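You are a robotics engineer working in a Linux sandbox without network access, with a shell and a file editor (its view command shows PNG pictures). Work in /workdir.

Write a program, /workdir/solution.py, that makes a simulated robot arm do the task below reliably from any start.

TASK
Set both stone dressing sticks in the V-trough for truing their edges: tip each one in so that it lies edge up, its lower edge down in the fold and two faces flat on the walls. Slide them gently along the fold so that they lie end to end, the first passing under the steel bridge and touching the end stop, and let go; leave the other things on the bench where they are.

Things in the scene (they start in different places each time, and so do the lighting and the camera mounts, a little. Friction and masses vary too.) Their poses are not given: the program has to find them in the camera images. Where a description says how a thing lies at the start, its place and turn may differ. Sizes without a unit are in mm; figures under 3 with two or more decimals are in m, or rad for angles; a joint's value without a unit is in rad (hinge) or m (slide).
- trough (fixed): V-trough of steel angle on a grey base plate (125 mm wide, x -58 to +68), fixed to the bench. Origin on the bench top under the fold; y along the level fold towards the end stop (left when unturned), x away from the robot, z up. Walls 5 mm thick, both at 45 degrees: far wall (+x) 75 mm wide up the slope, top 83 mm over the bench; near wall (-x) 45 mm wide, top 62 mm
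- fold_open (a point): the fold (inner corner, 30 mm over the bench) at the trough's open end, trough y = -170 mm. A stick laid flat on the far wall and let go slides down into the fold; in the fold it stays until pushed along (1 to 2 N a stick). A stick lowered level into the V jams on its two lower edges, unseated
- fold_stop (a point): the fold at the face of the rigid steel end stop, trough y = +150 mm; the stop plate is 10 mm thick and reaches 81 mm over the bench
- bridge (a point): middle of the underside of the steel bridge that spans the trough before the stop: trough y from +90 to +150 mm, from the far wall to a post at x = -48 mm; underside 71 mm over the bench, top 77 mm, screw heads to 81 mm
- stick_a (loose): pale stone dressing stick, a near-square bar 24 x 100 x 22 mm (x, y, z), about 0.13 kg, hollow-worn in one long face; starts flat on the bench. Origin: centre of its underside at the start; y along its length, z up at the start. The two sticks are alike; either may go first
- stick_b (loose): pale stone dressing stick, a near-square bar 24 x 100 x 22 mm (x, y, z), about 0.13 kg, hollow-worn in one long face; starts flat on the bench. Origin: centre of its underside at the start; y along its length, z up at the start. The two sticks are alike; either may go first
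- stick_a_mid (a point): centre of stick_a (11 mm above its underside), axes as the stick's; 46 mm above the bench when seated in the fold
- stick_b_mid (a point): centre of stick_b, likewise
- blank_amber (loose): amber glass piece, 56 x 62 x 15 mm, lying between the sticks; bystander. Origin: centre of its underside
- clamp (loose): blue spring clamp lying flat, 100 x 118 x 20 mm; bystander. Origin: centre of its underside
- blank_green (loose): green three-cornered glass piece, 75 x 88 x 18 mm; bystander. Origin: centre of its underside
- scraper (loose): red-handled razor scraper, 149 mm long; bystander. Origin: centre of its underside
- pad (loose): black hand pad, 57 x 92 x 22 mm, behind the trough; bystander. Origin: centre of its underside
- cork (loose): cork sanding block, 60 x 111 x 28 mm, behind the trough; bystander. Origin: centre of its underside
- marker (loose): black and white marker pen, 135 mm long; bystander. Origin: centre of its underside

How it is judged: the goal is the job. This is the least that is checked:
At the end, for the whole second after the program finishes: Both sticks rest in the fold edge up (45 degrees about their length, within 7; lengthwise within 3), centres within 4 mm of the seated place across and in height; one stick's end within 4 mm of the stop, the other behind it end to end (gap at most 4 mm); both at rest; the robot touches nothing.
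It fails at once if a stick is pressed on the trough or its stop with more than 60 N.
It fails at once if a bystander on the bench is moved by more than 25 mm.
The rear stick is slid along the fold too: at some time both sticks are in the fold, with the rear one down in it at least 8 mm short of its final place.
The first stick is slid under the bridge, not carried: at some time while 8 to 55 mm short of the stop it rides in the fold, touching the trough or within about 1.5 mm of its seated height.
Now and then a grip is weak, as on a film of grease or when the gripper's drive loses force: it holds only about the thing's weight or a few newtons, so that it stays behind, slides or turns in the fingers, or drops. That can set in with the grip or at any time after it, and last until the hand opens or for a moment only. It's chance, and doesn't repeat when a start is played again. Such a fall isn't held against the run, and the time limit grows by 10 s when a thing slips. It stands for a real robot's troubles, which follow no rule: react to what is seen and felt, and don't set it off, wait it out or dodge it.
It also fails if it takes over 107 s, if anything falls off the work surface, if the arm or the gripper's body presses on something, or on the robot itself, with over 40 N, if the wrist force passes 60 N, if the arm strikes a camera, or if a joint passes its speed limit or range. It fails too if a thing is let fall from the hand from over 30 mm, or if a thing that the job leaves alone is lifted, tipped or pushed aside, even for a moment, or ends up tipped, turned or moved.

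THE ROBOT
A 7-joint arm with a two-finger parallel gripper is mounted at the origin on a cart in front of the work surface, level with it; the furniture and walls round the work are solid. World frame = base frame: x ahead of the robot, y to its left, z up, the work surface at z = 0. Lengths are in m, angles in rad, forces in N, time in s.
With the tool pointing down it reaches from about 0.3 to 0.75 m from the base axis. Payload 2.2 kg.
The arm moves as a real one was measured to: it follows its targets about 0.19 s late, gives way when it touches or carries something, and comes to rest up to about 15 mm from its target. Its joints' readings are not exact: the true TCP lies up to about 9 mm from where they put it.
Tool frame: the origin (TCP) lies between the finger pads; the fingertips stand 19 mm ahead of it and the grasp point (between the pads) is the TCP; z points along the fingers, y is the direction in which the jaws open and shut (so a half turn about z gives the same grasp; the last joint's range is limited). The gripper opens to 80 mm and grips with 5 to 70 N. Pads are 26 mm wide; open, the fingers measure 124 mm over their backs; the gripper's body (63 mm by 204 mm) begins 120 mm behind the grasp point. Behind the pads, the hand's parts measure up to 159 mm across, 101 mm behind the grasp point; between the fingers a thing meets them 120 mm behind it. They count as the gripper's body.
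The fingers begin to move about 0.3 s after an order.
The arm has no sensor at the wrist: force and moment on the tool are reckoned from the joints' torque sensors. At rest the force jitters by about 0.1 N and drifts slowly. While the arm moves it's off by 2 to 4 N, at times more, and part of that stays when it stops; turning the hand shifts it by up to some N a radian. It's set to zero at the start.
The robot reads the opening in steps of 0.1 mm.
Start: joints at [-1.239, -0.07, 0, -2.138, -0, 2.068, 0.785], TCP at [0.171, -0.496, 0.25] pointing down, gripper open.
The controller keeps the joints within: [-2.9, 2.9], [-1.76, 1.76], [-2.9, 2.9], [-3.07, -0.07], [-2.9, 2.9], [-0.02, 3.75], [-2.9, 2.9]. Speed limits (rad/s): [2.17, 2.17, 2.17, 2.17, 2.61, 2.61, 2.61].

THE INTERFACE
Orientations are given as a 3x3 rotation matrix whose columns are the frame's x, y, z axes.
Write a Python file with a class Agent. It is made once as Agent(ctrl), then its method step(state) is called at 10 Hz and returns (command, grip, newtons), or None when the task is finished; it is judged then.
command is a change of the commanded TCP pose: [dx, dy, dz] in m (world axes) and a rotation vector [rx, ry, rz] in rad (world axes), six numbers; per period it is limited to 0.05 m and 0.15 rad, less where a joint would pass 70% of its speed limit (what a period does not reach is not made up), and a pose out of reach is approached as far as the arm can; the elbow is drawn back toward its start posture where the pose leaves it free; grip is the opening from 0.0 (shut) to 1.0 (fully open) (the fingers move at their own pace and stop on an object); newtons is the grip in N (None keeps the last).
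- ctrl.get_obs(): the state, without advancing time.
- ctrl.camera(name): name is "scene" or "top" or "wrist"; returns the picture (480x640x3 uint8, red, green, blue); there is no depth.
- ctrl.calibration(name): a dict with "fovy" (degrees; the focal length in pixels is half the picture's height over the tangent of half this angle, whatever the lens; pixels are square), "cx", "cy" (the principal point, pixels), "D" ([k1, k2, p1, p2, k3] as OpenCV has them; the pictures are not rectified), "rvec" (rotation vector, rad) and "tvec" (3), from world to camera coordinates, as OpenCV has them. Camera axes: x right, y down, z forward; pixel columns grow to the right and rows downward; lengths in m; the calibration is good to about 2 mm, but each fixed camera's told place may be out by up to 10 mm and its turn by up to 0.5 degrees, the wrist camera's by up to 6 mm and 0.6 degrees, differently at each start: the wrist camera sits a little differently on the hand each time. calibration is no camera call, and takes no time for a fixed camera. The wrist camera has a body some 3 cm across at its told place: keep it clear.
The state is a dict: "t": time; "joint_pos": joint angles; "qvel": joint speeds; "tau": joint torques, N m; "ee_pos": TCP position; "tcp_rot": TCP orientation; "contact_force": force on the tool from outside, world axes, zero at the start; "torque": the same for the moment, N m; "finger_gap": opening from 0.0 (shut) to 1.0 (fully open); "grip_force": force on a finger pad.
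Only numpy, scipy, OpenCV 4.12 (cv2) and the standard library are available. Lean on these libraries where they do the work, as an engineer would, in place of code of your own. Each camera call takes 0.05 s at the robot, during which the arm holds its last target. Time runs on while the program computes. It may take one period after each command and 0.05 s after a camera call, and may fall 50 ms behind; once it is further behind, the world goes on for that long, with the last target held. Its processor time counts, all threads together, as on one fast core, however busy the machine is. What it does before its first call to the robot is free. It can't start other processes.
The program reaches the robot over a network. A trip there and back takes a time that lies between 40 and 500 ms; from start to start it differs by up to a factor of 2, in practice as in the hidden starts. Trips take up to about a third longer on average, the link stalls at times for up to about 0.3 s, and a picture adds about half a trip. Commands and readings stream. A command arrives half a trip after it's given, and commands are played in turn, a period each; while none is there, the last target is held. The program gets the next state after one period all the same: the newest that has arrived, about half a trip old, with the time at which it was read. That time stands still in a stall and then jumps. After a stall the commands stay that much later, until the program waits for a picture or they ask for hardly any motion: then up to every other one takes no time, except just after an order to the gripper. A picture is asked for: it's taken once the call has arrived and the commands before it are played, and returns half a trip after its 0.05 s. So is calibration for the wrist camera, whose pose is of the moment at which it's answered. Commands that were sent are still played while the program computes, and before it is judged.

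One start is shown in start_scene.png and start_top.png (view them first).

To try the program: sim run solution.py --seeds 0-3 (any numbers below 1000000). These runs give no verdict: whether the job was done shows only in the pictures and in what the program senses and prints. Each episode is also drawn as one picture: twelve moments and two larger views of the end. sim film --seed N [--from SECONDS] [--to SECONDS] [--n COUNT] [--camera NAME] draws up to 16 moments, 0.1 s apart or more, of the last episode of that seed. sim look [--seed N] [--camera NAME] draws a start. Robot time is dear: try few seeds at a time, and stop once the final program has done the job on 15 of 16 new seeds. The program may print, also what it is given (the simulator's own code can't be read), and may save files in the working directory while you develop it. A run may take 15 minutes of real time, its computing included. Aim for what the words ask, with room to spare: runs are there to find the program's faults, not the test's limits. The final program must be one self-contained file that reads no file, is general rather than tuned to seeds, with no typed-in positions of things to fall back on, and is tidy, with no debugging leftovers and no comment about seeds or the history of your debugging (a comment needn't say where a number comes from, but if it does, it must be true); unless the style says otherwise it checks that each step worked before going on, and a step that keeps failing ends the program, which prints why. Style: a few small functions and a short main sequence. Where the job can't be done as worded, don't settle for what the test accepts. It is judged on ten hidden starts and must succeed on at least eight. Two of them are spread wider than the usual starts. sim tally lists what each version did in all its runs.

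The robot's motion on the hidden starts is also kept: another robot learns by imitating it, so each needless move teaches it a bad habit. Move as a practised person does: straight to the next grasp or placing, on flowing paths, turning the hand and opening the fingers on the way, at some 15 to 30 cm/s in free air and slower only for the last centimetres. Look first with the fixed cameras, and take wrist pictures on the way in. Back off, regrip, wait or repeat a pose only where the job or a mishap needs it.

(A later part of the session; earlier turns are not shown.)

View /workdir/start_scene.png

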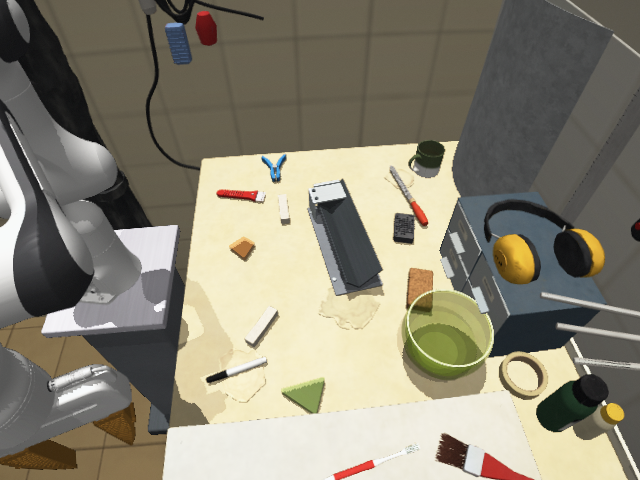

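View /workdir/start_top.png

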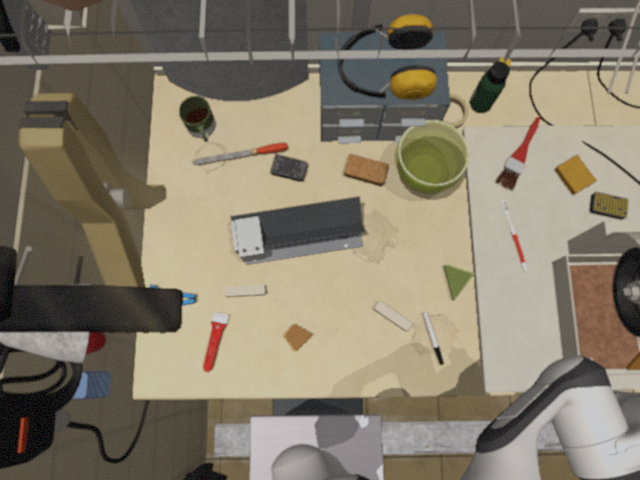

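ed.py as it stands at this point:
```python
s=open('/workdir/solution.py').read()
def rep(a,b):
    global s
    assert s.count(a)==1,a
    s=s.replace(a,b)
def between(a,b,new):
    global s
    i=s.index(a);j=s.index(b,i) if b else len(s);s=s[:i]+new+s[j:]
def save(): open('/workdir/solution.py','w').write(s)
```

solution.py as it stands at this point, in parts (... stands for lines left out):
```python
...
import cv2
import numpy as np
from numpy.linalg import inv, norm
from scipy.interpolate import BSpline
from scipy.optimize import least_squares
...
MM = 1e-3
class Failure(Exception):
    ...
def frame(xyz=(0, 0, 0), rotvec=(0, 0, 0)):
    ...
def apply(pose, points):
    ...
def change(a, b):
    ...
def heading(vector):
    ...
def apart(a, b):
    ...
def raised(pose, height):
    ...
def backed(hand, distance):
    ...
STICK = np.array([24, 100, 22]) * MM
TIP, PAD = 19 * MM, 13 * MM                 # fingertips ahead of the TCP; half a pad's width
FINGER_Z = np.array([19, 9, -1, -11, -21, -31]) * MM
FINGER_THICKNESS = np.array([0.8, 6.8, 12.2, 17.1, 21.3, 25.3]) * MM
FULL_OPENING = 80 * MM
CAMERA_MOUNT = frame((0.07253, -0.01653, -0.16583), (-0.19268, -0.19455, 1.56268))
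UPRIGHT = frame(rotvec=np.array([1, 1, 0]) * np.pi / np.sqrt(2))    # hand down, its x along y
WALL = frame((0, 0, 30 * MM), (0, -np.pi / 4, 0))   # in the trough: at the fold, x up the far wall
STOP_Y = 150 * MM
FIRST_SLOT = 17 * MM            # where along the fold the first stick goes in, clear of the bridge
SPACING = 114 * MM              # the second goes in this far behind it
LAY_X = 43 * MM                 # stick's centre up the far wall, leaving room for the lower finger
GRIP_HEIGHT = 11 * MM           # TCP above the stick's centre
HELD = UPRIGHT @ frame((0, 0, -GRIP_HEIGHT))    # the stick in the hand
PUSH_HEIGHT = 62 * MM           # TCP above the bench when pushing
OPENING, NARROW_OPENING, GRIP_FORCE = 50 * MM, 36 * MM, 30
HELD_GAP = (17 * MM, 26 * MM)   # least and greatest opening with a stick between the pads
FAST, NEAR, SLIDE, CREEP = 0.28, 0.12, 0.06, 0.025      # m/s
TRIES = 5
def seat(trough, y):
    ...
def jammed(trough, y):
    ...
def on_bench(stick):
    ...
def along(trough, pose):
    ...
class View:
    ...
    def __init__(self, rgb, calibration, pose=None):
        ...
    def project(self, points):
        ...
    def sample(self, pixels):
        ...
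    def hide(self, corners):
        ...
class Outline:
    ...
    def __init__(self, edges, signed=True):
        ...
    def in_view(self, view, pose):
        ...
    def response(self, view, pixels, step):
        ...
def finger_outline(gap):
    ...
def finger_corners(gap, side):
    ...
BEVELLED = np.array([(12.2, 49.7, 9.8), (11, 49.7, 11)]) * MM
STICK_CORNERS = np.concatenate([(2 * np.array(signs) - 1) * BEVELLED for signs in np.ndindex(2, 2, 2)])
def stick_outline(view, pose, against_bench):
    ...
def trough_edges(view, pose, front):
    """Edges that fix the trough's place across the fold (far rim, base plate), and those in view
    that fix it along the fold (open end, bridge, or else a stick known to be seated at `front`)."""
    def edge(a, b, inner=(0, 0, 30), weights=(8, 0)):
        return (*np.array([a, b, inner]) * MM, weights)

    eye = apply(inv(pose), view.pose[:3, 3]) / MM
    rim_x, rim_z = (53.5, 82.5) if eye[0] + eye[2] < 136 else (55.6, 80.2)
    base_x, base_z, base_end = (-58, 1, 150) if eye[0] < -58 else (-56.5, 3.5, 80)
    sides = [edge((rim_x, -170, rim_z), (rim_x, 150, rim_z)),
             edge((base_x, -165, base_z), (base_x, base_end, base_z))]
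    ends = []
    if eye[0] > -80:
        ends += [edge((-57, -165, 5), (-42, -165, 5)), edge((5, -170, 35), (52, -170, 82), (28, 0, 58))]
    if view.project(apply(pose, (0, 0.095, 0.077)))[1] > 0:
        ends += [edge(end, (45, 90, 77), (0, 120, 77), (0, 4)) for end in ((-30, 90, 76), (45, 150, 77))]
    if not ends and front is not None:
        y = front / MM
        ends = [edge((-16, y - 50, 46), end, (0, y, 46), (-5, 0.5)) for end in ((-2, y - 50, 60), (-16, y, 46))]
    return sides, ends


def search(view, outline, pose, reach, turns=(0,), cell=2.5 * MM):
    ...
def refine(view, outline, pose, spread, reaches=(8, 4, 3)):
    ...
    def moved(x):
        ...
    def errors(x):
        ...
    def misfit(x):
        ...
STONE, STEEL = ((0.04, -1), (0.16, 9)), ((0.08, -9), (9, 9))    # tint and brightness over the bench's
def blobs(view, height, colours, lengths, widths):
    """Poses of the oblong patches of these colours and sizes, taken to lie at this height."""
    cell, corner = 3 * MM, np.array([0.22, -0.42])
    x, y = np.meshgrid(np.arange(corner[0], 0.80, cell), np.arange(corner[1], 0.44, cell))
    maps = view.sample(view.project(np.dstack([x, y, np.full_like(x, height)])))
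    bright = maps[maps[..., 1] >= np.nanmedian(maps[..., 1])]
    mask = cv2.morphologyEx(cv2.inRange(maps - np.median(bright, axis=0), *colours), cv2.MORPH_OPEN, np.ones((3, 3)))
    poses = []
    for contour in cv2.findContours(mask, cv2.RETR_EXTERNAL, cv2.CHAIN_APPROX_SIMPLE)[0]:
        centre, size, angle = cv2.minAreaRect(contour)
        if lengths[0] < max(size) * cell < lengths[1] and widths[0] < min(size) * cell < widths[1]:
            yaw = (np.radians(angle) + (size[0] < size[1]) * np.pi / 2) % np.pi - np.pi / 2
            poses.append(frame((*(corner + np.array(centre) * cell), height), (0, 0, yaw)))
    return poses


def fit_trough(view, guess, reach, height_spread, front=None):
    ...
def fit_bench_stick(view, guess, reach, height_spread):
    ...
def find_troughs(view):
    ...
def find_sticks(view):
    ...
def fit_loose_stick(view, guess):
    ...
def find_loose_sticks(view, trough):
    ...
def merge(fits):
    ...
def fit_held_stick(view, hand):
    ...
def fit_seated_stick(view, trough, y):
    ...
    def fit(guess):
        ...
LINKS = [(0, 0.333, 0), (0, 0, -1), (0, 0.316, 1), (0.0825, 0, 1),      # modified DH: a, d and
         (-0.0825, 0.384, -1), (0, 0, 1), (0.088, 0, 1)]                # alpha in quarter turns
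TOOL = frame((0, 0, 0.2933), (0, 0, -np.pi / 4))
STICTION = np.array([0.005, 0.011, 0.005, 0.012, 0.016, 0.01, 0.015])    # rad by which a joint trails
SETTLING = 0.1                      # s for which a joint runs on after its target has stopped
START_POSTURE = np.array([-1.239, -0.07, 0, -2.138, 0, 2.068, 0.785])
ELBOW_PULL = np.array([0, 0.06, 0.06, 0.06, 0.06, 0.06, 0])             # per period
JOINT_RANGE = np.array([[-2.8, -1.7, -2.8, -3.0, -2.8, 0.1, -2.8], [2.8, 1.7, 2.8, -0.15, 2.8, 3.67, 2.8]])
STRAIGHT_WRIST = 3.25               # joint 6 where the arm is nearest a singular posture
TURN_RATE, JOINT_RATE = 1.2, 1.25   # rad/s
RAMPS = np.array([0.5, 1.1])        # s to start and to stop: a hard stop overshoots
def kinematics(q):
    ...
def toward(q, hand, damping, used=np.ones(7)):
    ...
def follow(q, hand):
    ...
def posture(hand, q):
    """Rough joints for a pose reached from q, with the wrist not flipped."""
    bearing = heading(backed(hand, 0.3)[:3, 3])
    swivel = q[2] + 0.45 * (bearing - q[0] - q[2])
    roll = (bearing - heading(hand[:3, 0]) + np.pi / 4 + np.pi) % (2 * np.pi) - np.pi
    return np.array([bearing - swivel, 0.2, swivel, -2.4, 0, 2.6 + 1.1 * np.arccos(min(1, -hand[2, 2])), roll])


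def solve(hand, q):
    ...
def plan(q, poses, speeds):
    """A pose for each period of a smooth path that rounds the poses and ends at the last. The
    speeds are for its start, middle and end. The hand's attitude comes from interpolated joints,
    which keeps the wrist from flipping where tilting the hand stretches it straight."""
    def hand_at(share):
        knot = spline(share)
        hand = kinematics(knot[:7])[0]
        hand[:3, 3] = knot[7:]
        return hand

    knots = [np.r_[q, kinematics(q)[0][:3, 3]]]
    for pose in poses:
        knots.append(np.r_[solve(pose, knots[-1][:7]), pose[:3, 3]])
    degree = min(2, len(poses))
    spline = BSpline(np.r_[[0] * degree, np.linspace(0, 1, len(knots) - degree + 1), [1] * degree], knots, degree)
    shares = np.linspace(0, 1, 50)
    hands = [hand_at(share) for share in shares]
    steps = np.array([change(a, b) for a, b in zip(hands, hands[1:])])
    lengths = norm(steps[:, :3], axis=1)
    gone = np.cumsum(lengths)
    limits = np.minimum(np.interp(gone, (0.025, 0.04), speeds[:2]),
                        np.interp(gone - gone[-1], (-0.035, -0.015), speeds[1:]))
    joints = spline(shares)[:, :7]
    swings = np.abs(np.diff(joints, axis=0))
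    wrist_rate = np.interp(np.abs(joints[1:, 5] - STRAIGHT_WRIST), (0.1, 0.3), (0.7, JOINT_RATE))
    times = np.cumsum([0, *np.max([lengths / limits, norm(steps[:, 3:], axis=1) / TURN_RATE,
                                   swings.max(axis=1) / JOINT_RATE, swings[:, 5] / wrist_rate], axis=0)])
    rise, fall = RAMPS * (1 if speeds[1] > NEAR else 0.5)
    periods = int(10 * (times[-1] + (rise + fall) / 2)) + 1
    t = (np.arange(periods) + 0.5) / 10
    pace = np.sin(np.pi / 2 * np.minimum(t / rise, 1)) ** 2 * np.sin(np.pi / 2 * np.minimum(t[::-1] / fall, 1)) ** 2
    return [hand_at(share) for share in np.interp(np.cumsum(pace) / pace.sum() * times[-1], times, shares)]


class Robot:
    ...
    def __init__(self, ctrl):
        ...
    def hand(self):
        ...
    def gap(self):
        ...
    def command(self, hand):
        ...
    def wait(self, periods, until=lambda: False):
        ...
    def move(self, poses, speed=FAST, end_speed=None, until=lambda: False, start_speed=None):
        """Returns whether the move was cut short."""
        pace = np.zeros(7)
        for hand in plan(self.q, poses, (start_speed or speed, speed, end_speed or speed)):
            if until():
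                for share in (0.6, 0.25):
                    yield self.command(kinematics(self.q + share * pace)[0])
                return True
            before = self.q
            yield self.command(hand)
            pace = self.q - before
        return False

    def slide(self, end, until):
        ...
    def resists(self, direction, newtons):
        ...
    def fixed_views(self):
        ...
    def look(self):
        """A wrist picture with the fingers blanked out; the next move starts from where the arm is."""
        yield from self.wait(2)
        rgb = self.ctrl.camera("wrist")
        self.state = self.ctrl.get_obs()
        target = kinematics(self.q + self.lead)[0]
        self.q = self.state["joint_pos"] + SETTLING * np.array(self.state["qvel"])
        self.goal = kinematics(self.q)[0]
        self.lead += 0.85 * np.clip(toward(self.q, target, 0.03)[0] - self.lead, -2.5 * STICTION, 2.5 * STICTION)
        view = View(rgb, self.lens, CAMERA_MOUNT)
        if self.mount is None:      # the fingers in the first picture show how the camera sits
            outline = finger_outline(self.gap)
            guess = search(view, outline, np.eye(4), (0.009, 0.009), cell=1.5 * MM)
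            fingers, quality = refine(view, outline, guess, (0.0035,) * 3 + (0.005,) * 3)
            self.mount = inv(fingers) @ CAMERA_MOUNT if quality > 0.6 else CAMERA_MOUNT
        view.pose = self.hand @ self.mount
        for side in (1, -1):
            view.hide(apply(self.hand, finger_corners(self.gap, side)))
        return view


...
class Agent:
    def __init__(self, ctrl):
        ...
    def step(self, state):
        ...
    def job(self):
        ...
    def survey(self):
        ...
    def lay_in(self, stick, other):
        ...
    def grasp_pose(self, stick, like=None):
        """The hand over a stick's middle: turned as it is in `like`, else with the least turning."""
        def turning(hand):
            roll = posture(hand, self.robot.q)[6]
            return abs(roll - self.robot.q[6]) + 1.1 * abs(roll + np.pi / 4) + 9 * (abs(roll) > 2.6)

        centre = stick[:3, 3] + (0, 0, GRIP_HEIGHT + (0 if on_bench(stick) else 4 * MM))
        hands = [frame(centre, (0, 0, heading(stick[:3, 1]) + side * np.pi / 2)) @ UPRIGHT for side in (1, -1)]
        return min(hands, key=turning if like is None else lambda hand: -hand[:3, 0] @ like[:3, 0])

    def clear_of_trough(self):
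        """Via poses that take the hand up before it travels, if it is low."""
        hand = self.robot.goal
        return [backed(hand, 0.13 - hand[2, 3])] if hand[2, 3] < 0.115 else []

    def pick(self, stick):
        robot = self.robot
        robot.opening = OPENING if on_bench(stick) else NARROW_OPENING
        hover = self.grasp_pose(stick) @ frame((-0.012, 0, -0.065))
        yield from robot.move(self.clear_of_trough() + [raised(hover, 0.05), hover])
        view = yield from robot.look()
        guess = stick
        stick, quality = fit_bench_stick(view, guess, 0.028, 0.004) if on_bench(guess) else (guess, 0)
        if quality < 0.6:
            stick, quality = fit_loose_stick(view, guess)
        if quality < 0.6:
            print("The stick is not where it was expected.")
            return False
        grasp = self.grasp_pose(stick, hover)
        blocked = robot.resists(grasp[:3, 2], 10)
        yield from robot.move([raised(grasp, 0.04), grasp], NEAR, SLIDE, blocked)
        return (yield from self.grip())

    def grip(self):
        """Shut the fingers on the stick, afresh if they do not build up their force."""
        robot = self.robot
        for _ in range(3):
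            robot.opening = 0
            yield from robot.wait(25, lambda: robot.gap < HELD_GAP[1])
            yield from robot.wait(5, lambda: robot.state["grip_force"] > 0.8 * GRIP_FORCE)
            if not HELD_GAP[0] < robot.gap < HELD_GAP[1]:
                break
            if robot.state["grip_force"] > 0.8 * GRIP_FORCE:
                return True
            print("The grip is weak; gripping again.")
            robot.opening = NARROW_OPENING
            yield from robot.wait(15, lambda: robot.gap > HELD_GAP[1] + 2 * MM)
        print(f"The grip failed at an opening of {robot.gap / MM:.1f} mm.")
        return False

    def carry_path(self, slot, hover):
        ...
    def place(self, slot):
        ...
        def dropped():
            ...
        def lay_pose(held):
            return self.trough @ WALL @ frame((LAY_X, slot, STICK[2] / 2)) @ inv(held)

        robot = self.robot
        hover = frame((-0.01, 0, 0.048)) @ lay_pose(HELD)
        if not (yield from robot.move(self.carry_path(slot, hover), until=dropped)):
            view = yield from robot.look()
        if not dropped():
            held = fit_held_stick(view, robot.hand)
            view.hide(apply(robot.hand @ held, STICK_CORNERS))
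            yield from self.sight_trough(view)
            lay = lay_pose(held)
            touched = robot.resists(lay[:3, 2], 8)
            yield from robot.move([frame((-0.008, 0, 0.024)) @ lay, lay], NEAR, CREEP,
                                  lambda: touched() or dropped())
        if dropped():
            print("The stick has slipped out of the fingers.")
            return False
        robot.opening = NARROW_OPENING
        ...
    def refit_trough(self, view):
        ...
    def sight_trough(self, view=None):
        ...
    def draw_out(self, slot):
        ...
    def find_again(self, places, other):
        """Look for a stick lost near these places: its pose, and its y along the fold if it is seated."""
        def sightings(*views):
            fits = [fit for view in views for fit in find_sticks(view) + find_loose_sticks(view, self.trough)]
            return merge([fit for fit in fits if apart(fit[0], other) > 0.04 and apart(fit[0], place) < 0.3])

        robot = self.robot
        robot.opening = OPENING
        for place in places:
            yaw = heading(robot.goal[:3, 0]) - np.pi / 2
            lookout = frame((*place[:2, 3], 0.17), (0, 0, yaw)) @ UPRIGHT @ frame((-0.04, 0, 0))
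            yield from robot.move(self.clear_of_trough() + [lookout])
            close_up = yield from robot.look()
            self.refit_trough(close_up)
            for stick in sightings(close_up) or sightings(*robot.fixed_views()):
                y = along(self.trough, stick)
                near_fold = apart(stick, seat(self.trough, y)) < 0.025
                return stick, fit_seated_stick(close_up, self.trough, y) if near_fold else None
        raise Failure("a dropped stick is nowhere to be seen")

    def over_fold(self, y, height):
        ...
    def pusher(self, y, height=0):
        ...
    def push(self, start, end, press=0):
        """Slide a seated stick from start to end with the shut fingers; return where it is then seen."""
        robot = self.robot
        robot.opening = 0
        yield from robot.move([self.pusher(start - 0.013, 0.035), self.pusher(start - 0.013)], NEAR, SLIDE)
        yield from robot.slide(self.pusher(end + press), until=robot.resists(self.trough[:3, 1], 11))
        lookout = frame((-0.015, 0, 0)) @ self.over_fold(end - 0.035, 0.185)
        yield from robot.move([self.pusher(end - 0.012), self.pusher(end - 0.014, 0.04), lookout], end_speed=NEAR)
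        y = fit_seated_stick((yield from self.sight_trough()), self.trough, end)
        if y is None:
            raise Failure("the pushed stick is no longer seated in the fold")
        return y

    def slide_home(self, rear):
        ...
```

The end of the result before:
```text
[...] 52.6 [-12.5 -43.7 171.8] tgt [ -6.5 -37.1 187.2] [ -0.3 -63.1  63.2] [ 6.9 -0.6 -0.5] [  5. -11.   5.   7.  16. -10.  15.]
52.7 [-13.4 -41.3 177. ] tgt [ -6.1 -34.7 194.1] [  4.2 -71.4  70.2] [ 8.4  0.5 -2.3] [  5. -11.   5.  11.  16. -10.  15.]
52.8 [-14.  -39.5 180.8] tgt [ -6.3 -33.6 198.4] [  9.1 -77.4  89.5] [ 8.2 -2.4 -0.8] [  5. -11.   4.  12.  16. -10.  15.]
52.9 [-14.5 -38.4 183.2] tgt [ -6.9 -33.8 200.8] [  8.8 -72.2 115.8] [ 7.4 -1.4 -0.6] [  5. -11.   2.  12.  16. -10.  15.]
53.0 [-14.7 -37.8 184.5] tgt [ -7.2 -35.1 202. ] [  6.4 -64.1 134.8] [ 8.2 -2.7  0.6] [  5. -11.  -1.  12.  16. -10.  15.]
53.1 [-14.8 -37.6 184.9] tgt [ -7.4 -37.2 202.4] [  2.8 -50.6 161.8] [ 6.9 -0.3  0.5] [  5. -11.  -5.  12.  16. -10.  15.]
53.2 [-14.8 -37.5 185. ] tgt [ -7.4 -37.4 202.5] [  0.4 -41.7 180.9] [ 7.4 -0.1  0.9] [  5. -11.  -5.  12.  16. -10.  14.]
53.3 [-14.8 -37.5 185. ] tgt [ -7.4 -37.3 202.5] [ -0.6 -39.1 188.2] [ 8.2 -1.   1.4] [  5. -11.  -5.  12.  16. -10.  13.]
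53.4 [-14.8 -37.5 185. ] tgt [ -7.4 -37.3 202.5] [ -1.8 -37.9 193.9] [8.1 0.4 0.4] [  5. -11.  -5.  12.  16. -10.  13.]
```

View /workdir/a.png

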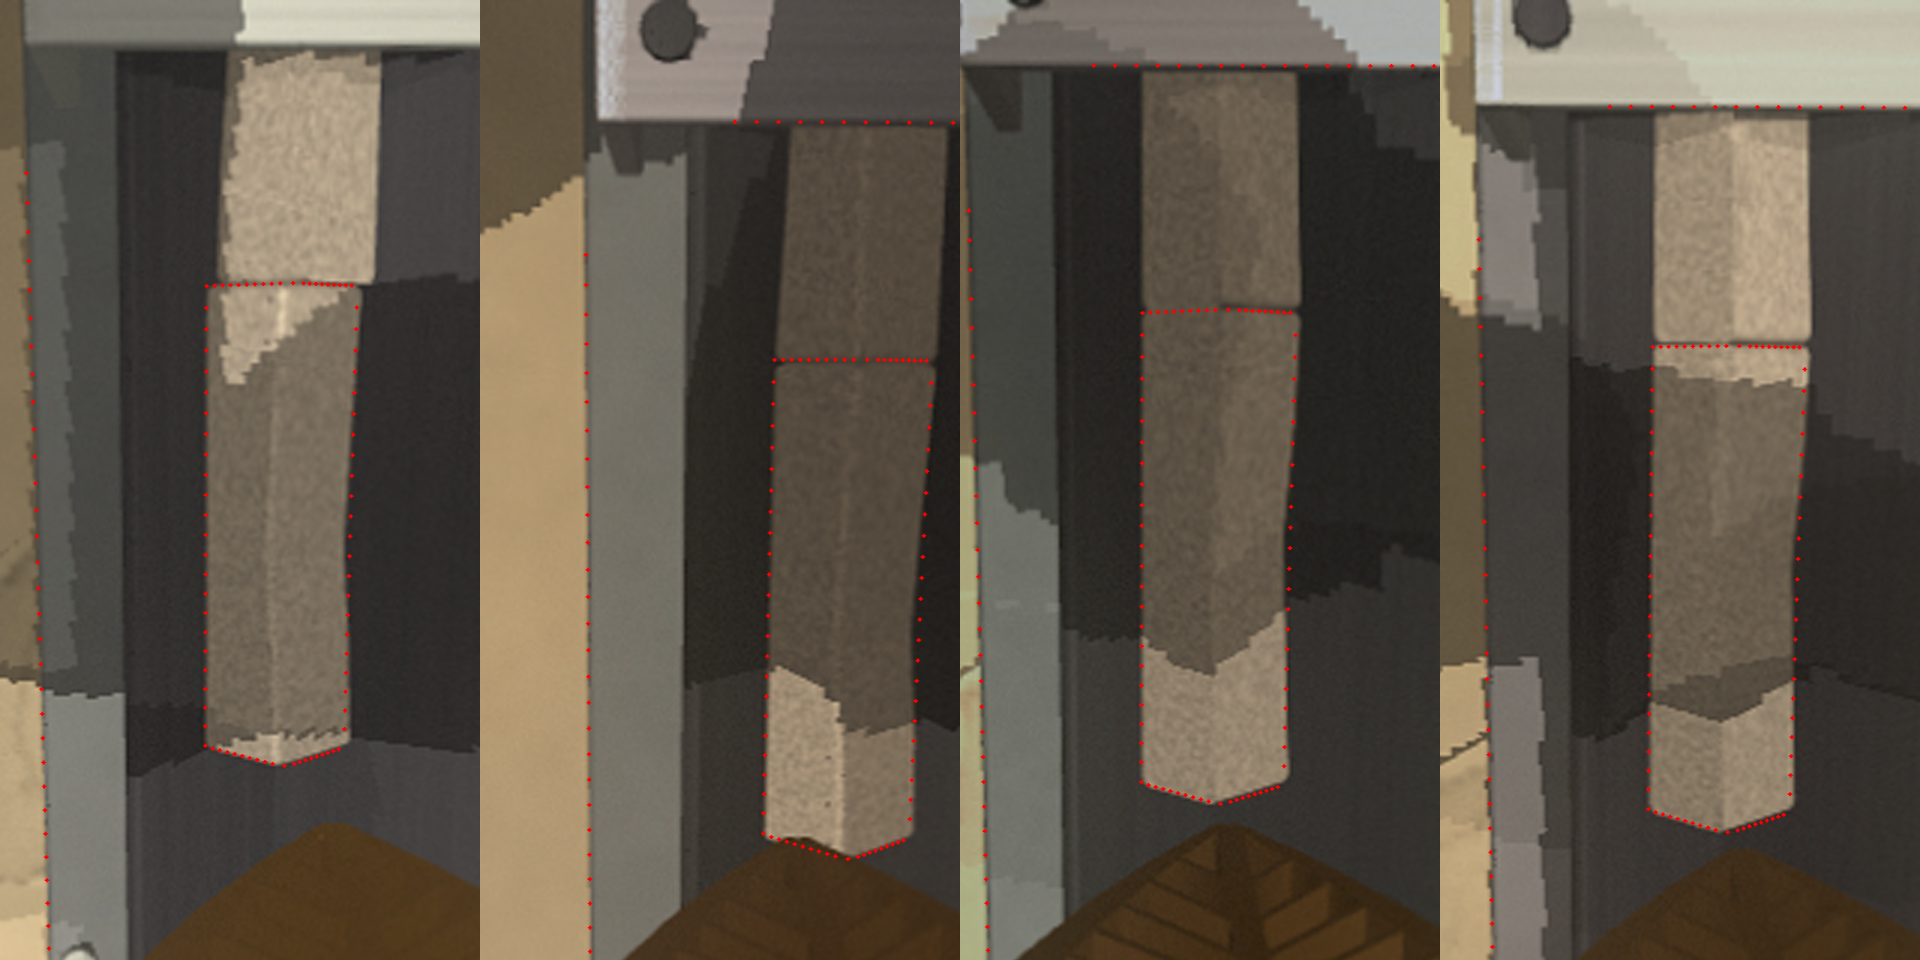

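```bash
cd /workdir && export OMP_NUM_THREADS=1; cat > e12.py <<'EOF'
from ed import *
rep('''        lookout = frame((-0.015, 0, 0)) @ self.over_fold(end - 0.035, 0.185)
        yield from robot.move([self.pusher(end - 0.012), self.pusher(end - 0.014, 0.04), lookout], end_speed=NEAR)
''','''        yield from robot.move([self.pusher(end - 0.012), self.pusher(end - 0.014, 0.04),
                               self.over_fold(end - 0.035, 0.2)])
''')
rep('''        robot.opening = OPENING
        for place in places:''','''        robot.opening = NARROW_OPENING
        for place in places:''')
rep('''        self.lead += 0.85 * np.clip(toward(self.q, target, 0.03)[0] - self.lead, -2.5 * STICTION, 2.5 * STICTION)
''','''        lag = toward(self.q, target, 0.03)[0]       # mostly friction, which the next move undoes
        self.lead += 0.85 * np.clip(lag - self.lead, -2.5 * STICTION, 2.5 * STICTION)
''')
rep('''        hands = [frame(centre, (0, 0, heading(stick[:3, 1]) + side * np.pi / 2)) @ UPRIGHT for side in (1, -1)]
''','''        hands = [frame(centre, (0, 0, heading(stick[:3, 1]) + turn)) @ UPRIGHT
                 for turn in (np.pi / 2, -np.pi / 2)]
''')
rep('''        ends += [edge(end, (45, 90, 77), (0, 120, 77), (0, 4)) for end in ((-30, 90, 76), (45, 150, 77))]
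''','''        ends += [edge((45, 90, 77), end, (0, 120, 77), (0, 4)) for end in ((-30, 90, 76), (45, 150, 77))]
''')
rep('''        ends = [edge((-16, y - 50, 46), end, (0, y, 46), (-5, 0.5)) for end in ((-2, y - 50, 60), (-16, y, 46))]
''','''        ends = [edge((-16, y - 50, 46), end, (0, y, 46), (-5, 0.5))
                for end in ((-2, y - 50, 60), (-16, y, 46))]
''')
rep('''    mask = cv2.morphologyEx(cv2.inRange(maps - np.median(bright, axis=0), *colours), cv2.MORPH_OPEN, np.ones((3, 3)))
''','''    mask = cv2.inRange(maps - np.median(bright, axis=0), *colours)
    mask = cv2.morphologyEx(mask, cv2.MORPH_OPEN, np.ones((3, 3)))
''')
rep('''    return np.array([bearing - swivel, 0.2, swivel, -2.4, 0, 2.6 + 1.1 * np.arccos(min(1, -hand[2, 2])), roll])
''','''    tilt = np.arccos(min(1, -hand[2, 2]))
    return np.array([bearing - swivel, 0.2, swivel, -2.4, 0, 2.6 + 1.1 * tilt, roll])
''')
rep('''    spline = BSpline(np.r_[[0] * degree, np.linspace(0, 1, len(knots) - degree + 1), [1] * degree], knots, degree)
''','''    spline = BSpline(np.pad(np.linspace(0, 1, len(knots) - degree + 1), degree, "edge"), knots, degree)
''')
rep('''    pace = np.sin(np.pi / 2 * np.minimum(t / rise, 1)) ** 2 * np.sin(np.pi / 2 * np.minimum(t[::-1] / fall, 1)) ** 2
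''','''    pace = np.prod(np.sin(np.pi / 2 * np.minimum([t / rise, t[::-1] / fall], 1)), axis=0) ** 2
''')
rep('''        """Returns whether the move was cut short."""''','''        """Returns whether `until` cut the move short."""''')
rep('''        """A wrist picture with the fingers blanked out; the next move starts from where the arm is."""''','''        """A wrist picture with the fingers blanked out. The next move starts from where the arm is."""''')
rep('''    def pick(self, stick):
''','''    def pick(self, stick):
        """Come over the stick, correct its place by a wrist picture and grip it."""
''')
save()
EOF
python3 e12.py; awk 'length>110{print FILENAME": "FNR": "length}' solution.py; python3 -m pyflakes solution.py 2>&1 | head; sim run solution.py --seeds 100-103
```

```text
seed 100: ran (36.64 s, 0.21 s of it while the program computed)
  peaks (forces smoothed over 0.04 s; joint_speed as a share of its limit): {'wrist_N': 7.02, 'joint_speed': 0.47}
  printed:
    Both sticks are seated end to end at the stop.
seed 101: ran (36.45 s, 0.26 s of it while the program computed)
  peaks (forces smoothed over 0.04 s; joint_speed as a share of its limit): {'wrist_N': 7.02, 'joint_speed': 0.53}
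  printed:
    Both sticks are seated end to end at the stop.
seed 102: ran (39.03 s, 0.17 s of it while the program computed)
  peaks (forces smoothed over 0.04 s; joint_speed as a share of its limit): {'wrist_N': 7.03, 'joint_speed': 0.53}
  printed:
    Both sticks are seated end to end at the stop.
seed 103: ran (40.23 s, 0.27 s of it while the program computed)
  peaks (forces smoothed over 0.04 s; joint_speed as a share of its limit): {'wrist_N': 6.31, 'joint_speed': 0.65}
  printed:
    Both sticks are seated end to end at the stop.
seed 100 drawn, picture: /workdir/pics/film_40_100.png
seed 101 drawn, picture: /workdir/pics/film_40_101.png
seed 102 drawn, picture: /workdir/pics/film_40_102.png
seed 103 drawn, picture: /workdir/pics/film_40_103.png
4 run
```

```bash
cd /workdir && cat > ends.py <<'EOF'
import cv2,sys,glob,os,numpy as np
ims=[]
for s in sys.argv[1:]:
    f=max(glob.glob('pics/film_*_%s.png'%s),key=os.path.getmtime);im=cv2.imread(f)[675:];cv2.putText(im,s,(10,60),0,1.2,(255,0,255),3);ims.append(im)
ims+=[ims[0]*0]*(len(ims)%2)
cv2.imwrite('a.png',np.vstack([np.hstack(ims[i:i+2]) for i in range(0,len(ims),2)]))
EOF
python3 ends.py 100 101 102 103; sim film --seed 101 --from 6 --to 18 --n 16 --camera scene
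```

View /workdir/a.png

```text
picture: /workdir/pics/part_5_101.png
```

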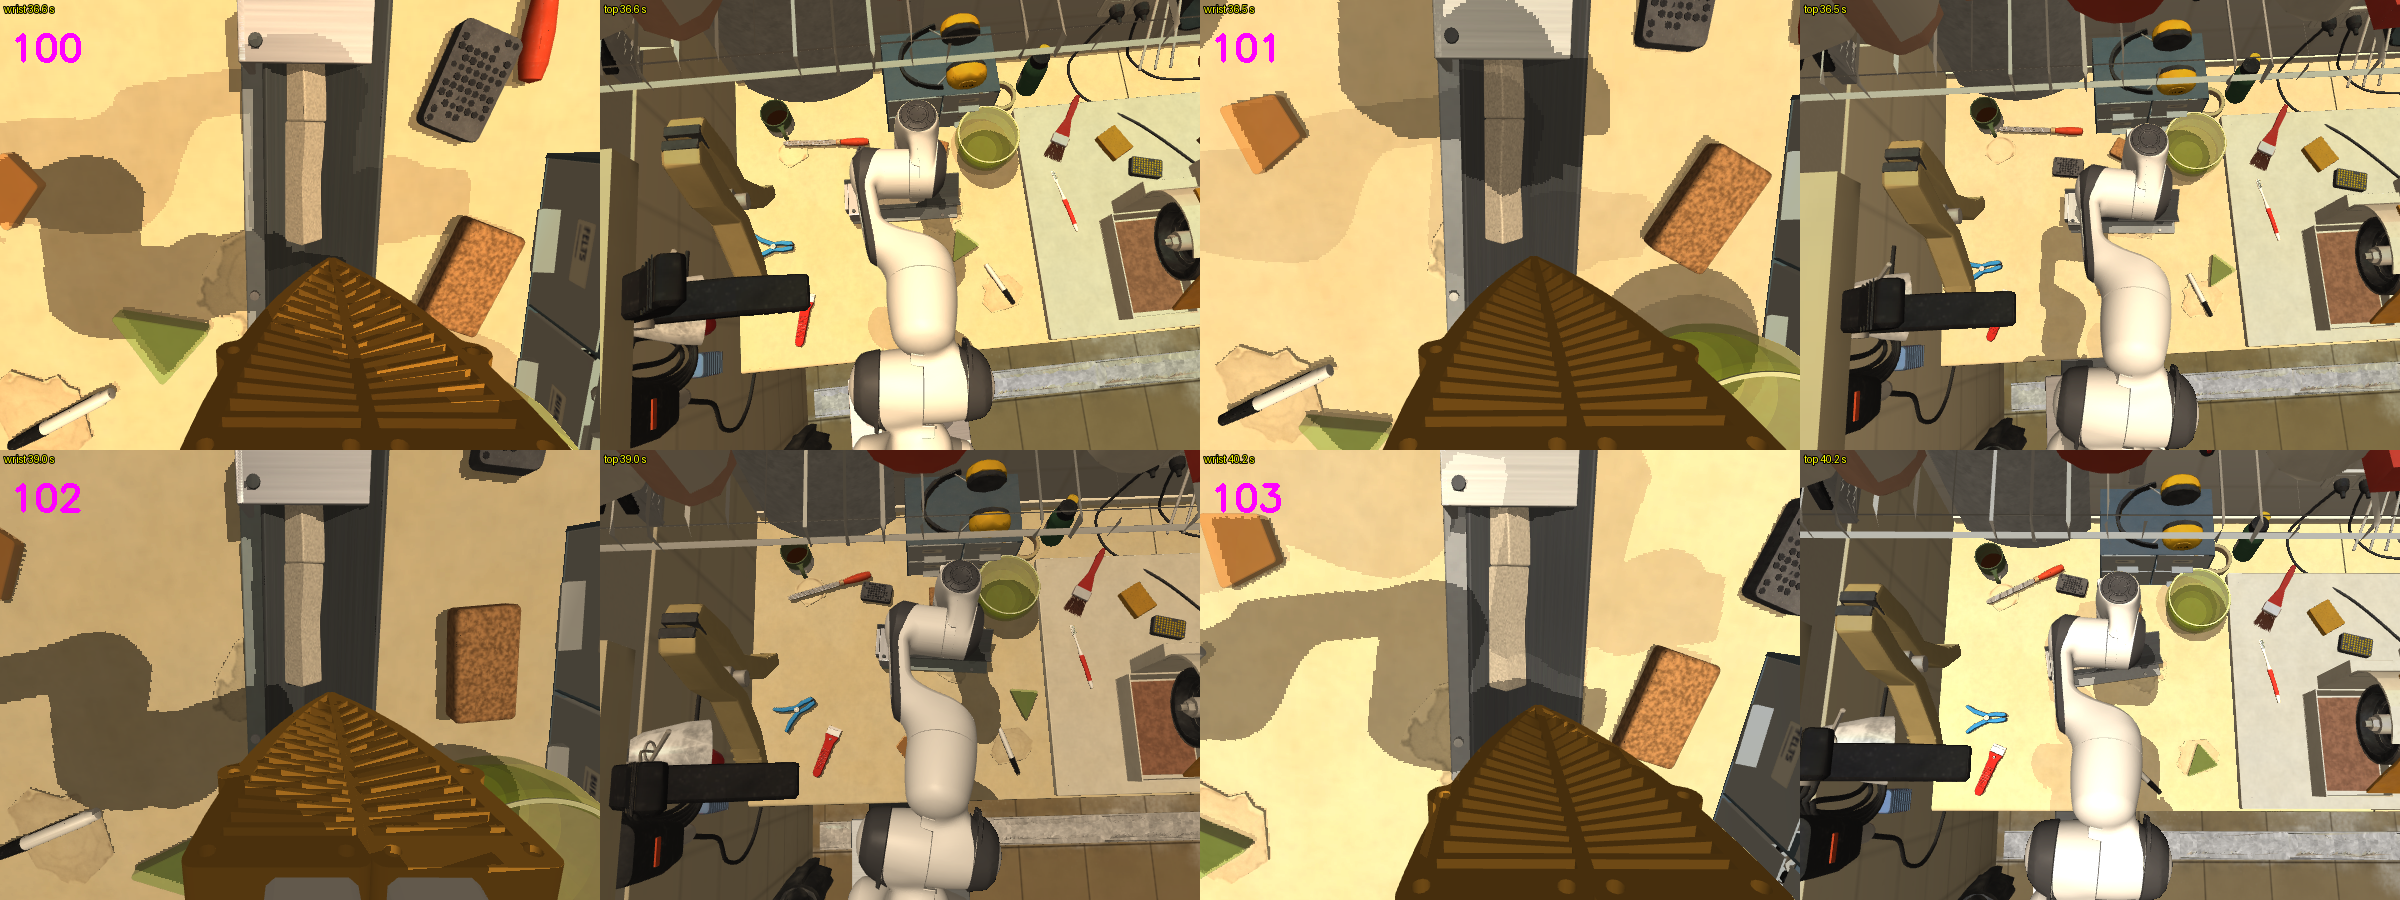

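```bash
cd /workdir && sed -n '1,20p;48,112p;186,215p;300,375p' solution.py; wc -l solution.py; python3 - <<'EOF'
import ast,re
s=open('/workdir/solution.py').read();t=ast.parse(s)
names={n.name for n in ast.walk(t) if isinstance(n,(ast.FunctionDef,ast.ClassDef))}|set(re.findall(r'\b[A-Z][A-Z_]+\b',s))
print([n for n in names if len(re.findall(r'\b'+n+r'\b',s))<2])
EOF
```

View /workdir/pics/part_5_101.png

```text
"""Lay two stone sticks edge up in a V-trough and slide them end to end against its stop.

The fixed cameras give rough places, and a wrist picture on the way in refines each one. A stick
is gripped from above, laid flat on the far wall and let go, so that it slides into the fold.
One push with the shut fingers then takes both sticks under the bridge to the stop.
Poses are 4x4 matrices. A stick's pose is at its centre, with y along its length.
"""
import cv2
import numpy as np
from numpy.linalg import inv, norm
from scipy.interpolate import BSpline
from scipy.optimize import least_squares

cv2.setNumThreads(1)
MM = 1e-3


class Failure(Exception):
    """A step has kept failing."""



def raised(pose, height):
    return frame((0, 0, height)) @ pose


def backed(hand, distance):
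    return hand @ frame((0, 0, -distance))


# ---------------------------------------------------------------- geometry

STICK = np.array([24, 100, 22]) * MM
TIP, PAD = 19 * MM, 13 * MM                 # fingertips ahead of the TCP; half a pad's width
FINGER_Z = np.array([19, 9, -1, -11, -21, -31]) * MM
FINGER_THICKNESS = np.array([0.8, 6.8, 12.2, 17.1, 21.3, 25.3]) * MM
FULL_OPENING = 80 * MM
CAMERA_MOUNT = frame((0.07253, -0.01653, -0.16583), (-0.19268, -0.19455, 1.56268))
UPRIGHT = frame(rotvec=np.array([1, 1, 0]) * np.pi / np.sqrt(2))    # hand down, its x along y
WALL = frame((0, 0, 30 * MM), (0, -np.pi / 4, 0))   # in the trough: at the fold, x up the far wall
STOP_Y = 150 * MM

FIRST_SLOT = 17 * MM            # where along the fold the first stick goes in, clear of the bridge
SPACING = 114 * MM              # the second goes in this far behind it
LAY_X = 43 * MM                 # stick's centre up the far wall, leaving room for the lower finger
GRIP_HEIGHT = 11 * MM           # TCP above the stick's centre
HELD = UPRIGHT @ frame((0, 0, -GRIP_HEIGHT))    # the stick in the hand
PUSH_HEIGHT = 62 * MM           # TCP above the bench when pushing
OPENING, NARROW_OPENING, GRIP_FORCE = 50 * MM, 36 * MM, 30
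HELD_GAP = (17 * MM, 26 * MM)   # least and greatest opening with a stick between the pads
FAST, NEAR, SLIDE, CREEP = 0.28, 0.12, 0.06, 0.025      # m/s
TRIES = 5


def seat(trough, y):
    """A stick seated in the fold, on whichever faces."""
    half = (STICK[0] + STICK[2]) / 4
    return trough @ WALL @ frame((half, y, half))


def jammed(trough, y):
    """A stick caught level on its two lower edges."""
    return trough @ frame((0, y, WALL[2, 3] + (STICK[0] + STICK[2]) / 2))


def on_bench(stick):
    return stick[2, 3] < 0.02


def along(trough, pose):
    return apply(inv(trough), pose[:3, 3])[1]


# ---------------------------------------------------------------- vision

class View:
    """An undistorted picture as two maps: tint (log of blue over green) and brightness (log green).
    Tint hardly changes in shadow; it rises from the fingers to the bench, the stone and the steel."""

    def __init__(self, rgb, calibration, pose=None):
        f = rgb.shape[0] / 2 / np.tan(np.radians(calibration["fovy"]) / 2)
        self.K = np.array([[f, 0, calibration["cx"]], [0, f, calibration["cy"]], [0, 0, 1]])
        self.pose = inv(frame(calibration["tvec"], calibration["rvec"])) if pose is None else pose
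        rgb = cv2.undistort(rgb, self.K, np.asarray(calibration["D"])).astype(np.float32)
        _, green, blue = cv2.split(np.log(cv2.GaussianBlur(rgb, (0, 0), 0.7) + 4))
    def edge(a, b, inner=(0, 0, 30), weights=(8, 0)):
        return (*np.array([a, b, inner]) * MM, weights)

    eye = apply(inv(pose), view.pose[:3, 3]) / MM
    rim_x, rim_z = (53.5, 82.5) if eye[0] + eye[2] < 136 else (55.6, 80.2)
    base_x, base_z, base_end = (-58, 1, 150) if eye[0] < -58 else (-56.5, 3.5, 80)
    sides = [edge((rim_x, -170, rim_z), (rim_x, 150, rim_z)),
             edge((base_x, -165, base_z), (base_x, base_end, base_z))]
    ends = []
    if eye[0] > -80:
        ends += [edge((-57, -165, 5), (-42, -165, 5)), edge((5, -170, 35), (52, -170, 82), (28, 0, 58))]
    if view.project(apply(pose, (0, 0.095, 0.077)))[1] > 0:
        ends += [edge((45, 90, 77), end, (0, 120, 77), (0, 4)) for end in ((-30, 90, 76), (45, 150, 77))]
    if not ends and front is not None:
        y = front / MM
        ends = [edge((-16, y - 50, 46), end, (0, y, 46), (-5, 0.5))
                for end in ((-2, y - 50, 60), (-16, y, 46))]
    return sides, ends


def search(view, outline, pose, reach, turns=(0,), cell=2.5 * MM):
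    """The best match over shifts along the pose's x and y and turns about its z."""
    dx, dy = np.meshgrid(*(np.arange(-r, r + cell / 2, cell) for r in reach))
    shifts = np.c_[dx.ravel(), dy.ravel()] @ pose[:3, :2].T
    width = max(1.5, 0.8 * cell * view.K[0, 0] / norm(pose[:3, 3] - view.pose[:3, 3]))
    matches = []
    for turn in turns:
        turned = pose @ frame(rotvec=(0, 0, turn))
        pixels = view.project(apply(turned, outline.points) + shifts[:, None])
        response = outline.response(view, pixels, outline.in_view(view, turned)[1] * width)
        pose = search(view, stick_outline(view, pose, False), pose, (0.015, 0.015), np.linspace(-0.1, 0.1, 3))
        pose = pose @ frame(rotvec=(0, roll, 0))
        for reaches in ((12, 8), (6, 3)):
            pose, quality = refine(view, stick_outline(view, pose, False), pose,
                                   (0.01, 0.01, 0.01, 0.1, 0.1, 0.1), reaches)
        fits.append((pose, quality))
    return max(fits, key=lambda fit: fit[1])


def find_loose_sticks(view, trough):
    guesses = blobs(view, 0.06, STONE, (0.06, 0.135), (0.016, 0.055))
    fits = [fit_loose_stick(view, guess) for guess in guesses
            if np.all(np.abs(apply(inv(trough), guess[:3, 3])[:2]) < (0.08, 0.21))]
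    return [fit for fit in fits if fit[1] > 0.78]


def merge(fits):
    """Average the sightings of one thing; the best attested things come first."""
    things = []
    for pose, quality in sorted(fits, key=lambda fit: -fit[1]):
        twin = next((thing for thing in things if apart(thing[0], pose) < 0.045), None)
        if twin is None:
            things.append([pose.copy(), quality - 0.5])
        else:
            twin[0][:3, 3] = (twin[0][:3, 3] + pose[:3, 3]) / 2
            twin[1] += quality - 0.5
    return [pose for pose, _ in sorted(things, key=lambda thing: -thing[1])]


def fit_held_stick(view, hand):
    """The stick's pose in the hand, where it may have slid between the pads."""
    guess = hand @ HELD
    outline = stick_outline(view, guess, False)
    pose, quality = refine(view, outline, search(view, outline, guess, (0, 0.03)),
                           (0.0003, 0.01, 0.003, 0.01, 0.002, 0.002), (12, 6, 3))
    return inv(hand) @ pose if quality > 0.5 else HELD


def fit_seated_stick(view, trough, y):
    """Where along the fold a stick is seated, or None if none is near y."""
    def fit(guess):
        pose = search(view, stick_outline(view, guess, False), guess, (0, 0.035))
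        return refine(view, stick_outline(view, pose, False), pose, (0.001, 0.01, 0.001, 0.005, 0.01, 0.01))

    (pose, quality), (_, rival) = fit(seat(trough, y)), fit(jammed(trough, y))
    y = along(trough, pose)
    return y if quality > max(0.55, rival) and norm((pose - seat(trough, y))[:3, 3]) < 6 * MM else None


# ---------------------------------------------------------------- arm

LINKS = [(0, 0.333, 0), (0, 0, -1), (0, 0.316, 1), (0.0825, 0, 1),      # modified DH: a, d and
         (-0.0825, 0.384, -1), (0, 0, 1), (0.088, 0, 1)]                # alpha in quarter turns
TOOL = frame((0, 0, 0.2933), (0, 0, -np.pi / 4))
STICTION = np.array([0.005, 0.011, 0.005, 0.012, 0.016, 0.01, 0.015])    # rad by which a joint trails
SETTLING = 0.1                      # s for which a joint runs on after its target has stopped
START_POSTURE = np.array([-1.239, -0.07, 0, -2.138, 0, 2.068, 0.785])
ELBOW_PULL = np.array([0, 0.06, 0.06, 0.06, 0.06, 0.06, 0])             # per period
JOINT_RANGE = np.array([[-2.8, -1.7, -2.8, -3.0, -2.8, 0.1, -2.8], [2.8, 1.7, 2.8, -0.15, 2.8, 3.67, 2.8]])
STRAIGHT_WRIST = 3.25               # joint 6 where the arm is nearest a singular posture
TURN_RATE, JOINT_RATE = 1.2, 1.25   # rad/s
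RAMPS = np.array([0.5, 1.1])        # s to start and to stop: a hard stop overshoots


def kinematics(q):
    """The TCP's pose and the seven joints' frames."""
    pose, joints = np.eye(4), []
    for (a, d, twist), c, s in zip(LINKS, np.cos(q), np.sin(q)):
        flat = 1 - abs(twist)
        pose = pose @ np.array([[c, -s, 0, a], [s * flat, c * flat, -twist, -d * twist],
                                [s * twist, c * twist, flat, d * flat], [0, 0, 0, 1]])
        joints.append(pose)
    return pose @ TOOL, np.array(joints)


def toward(q, hand, damping, used=np.ones(7)):
759 solution.py
['MORPH_OPEN', 'Agent', 'DH', 'RETR_EXTERNAL', 'CHAIN_APPROX_SIMPLE', 'INTER_LINEAR']
```

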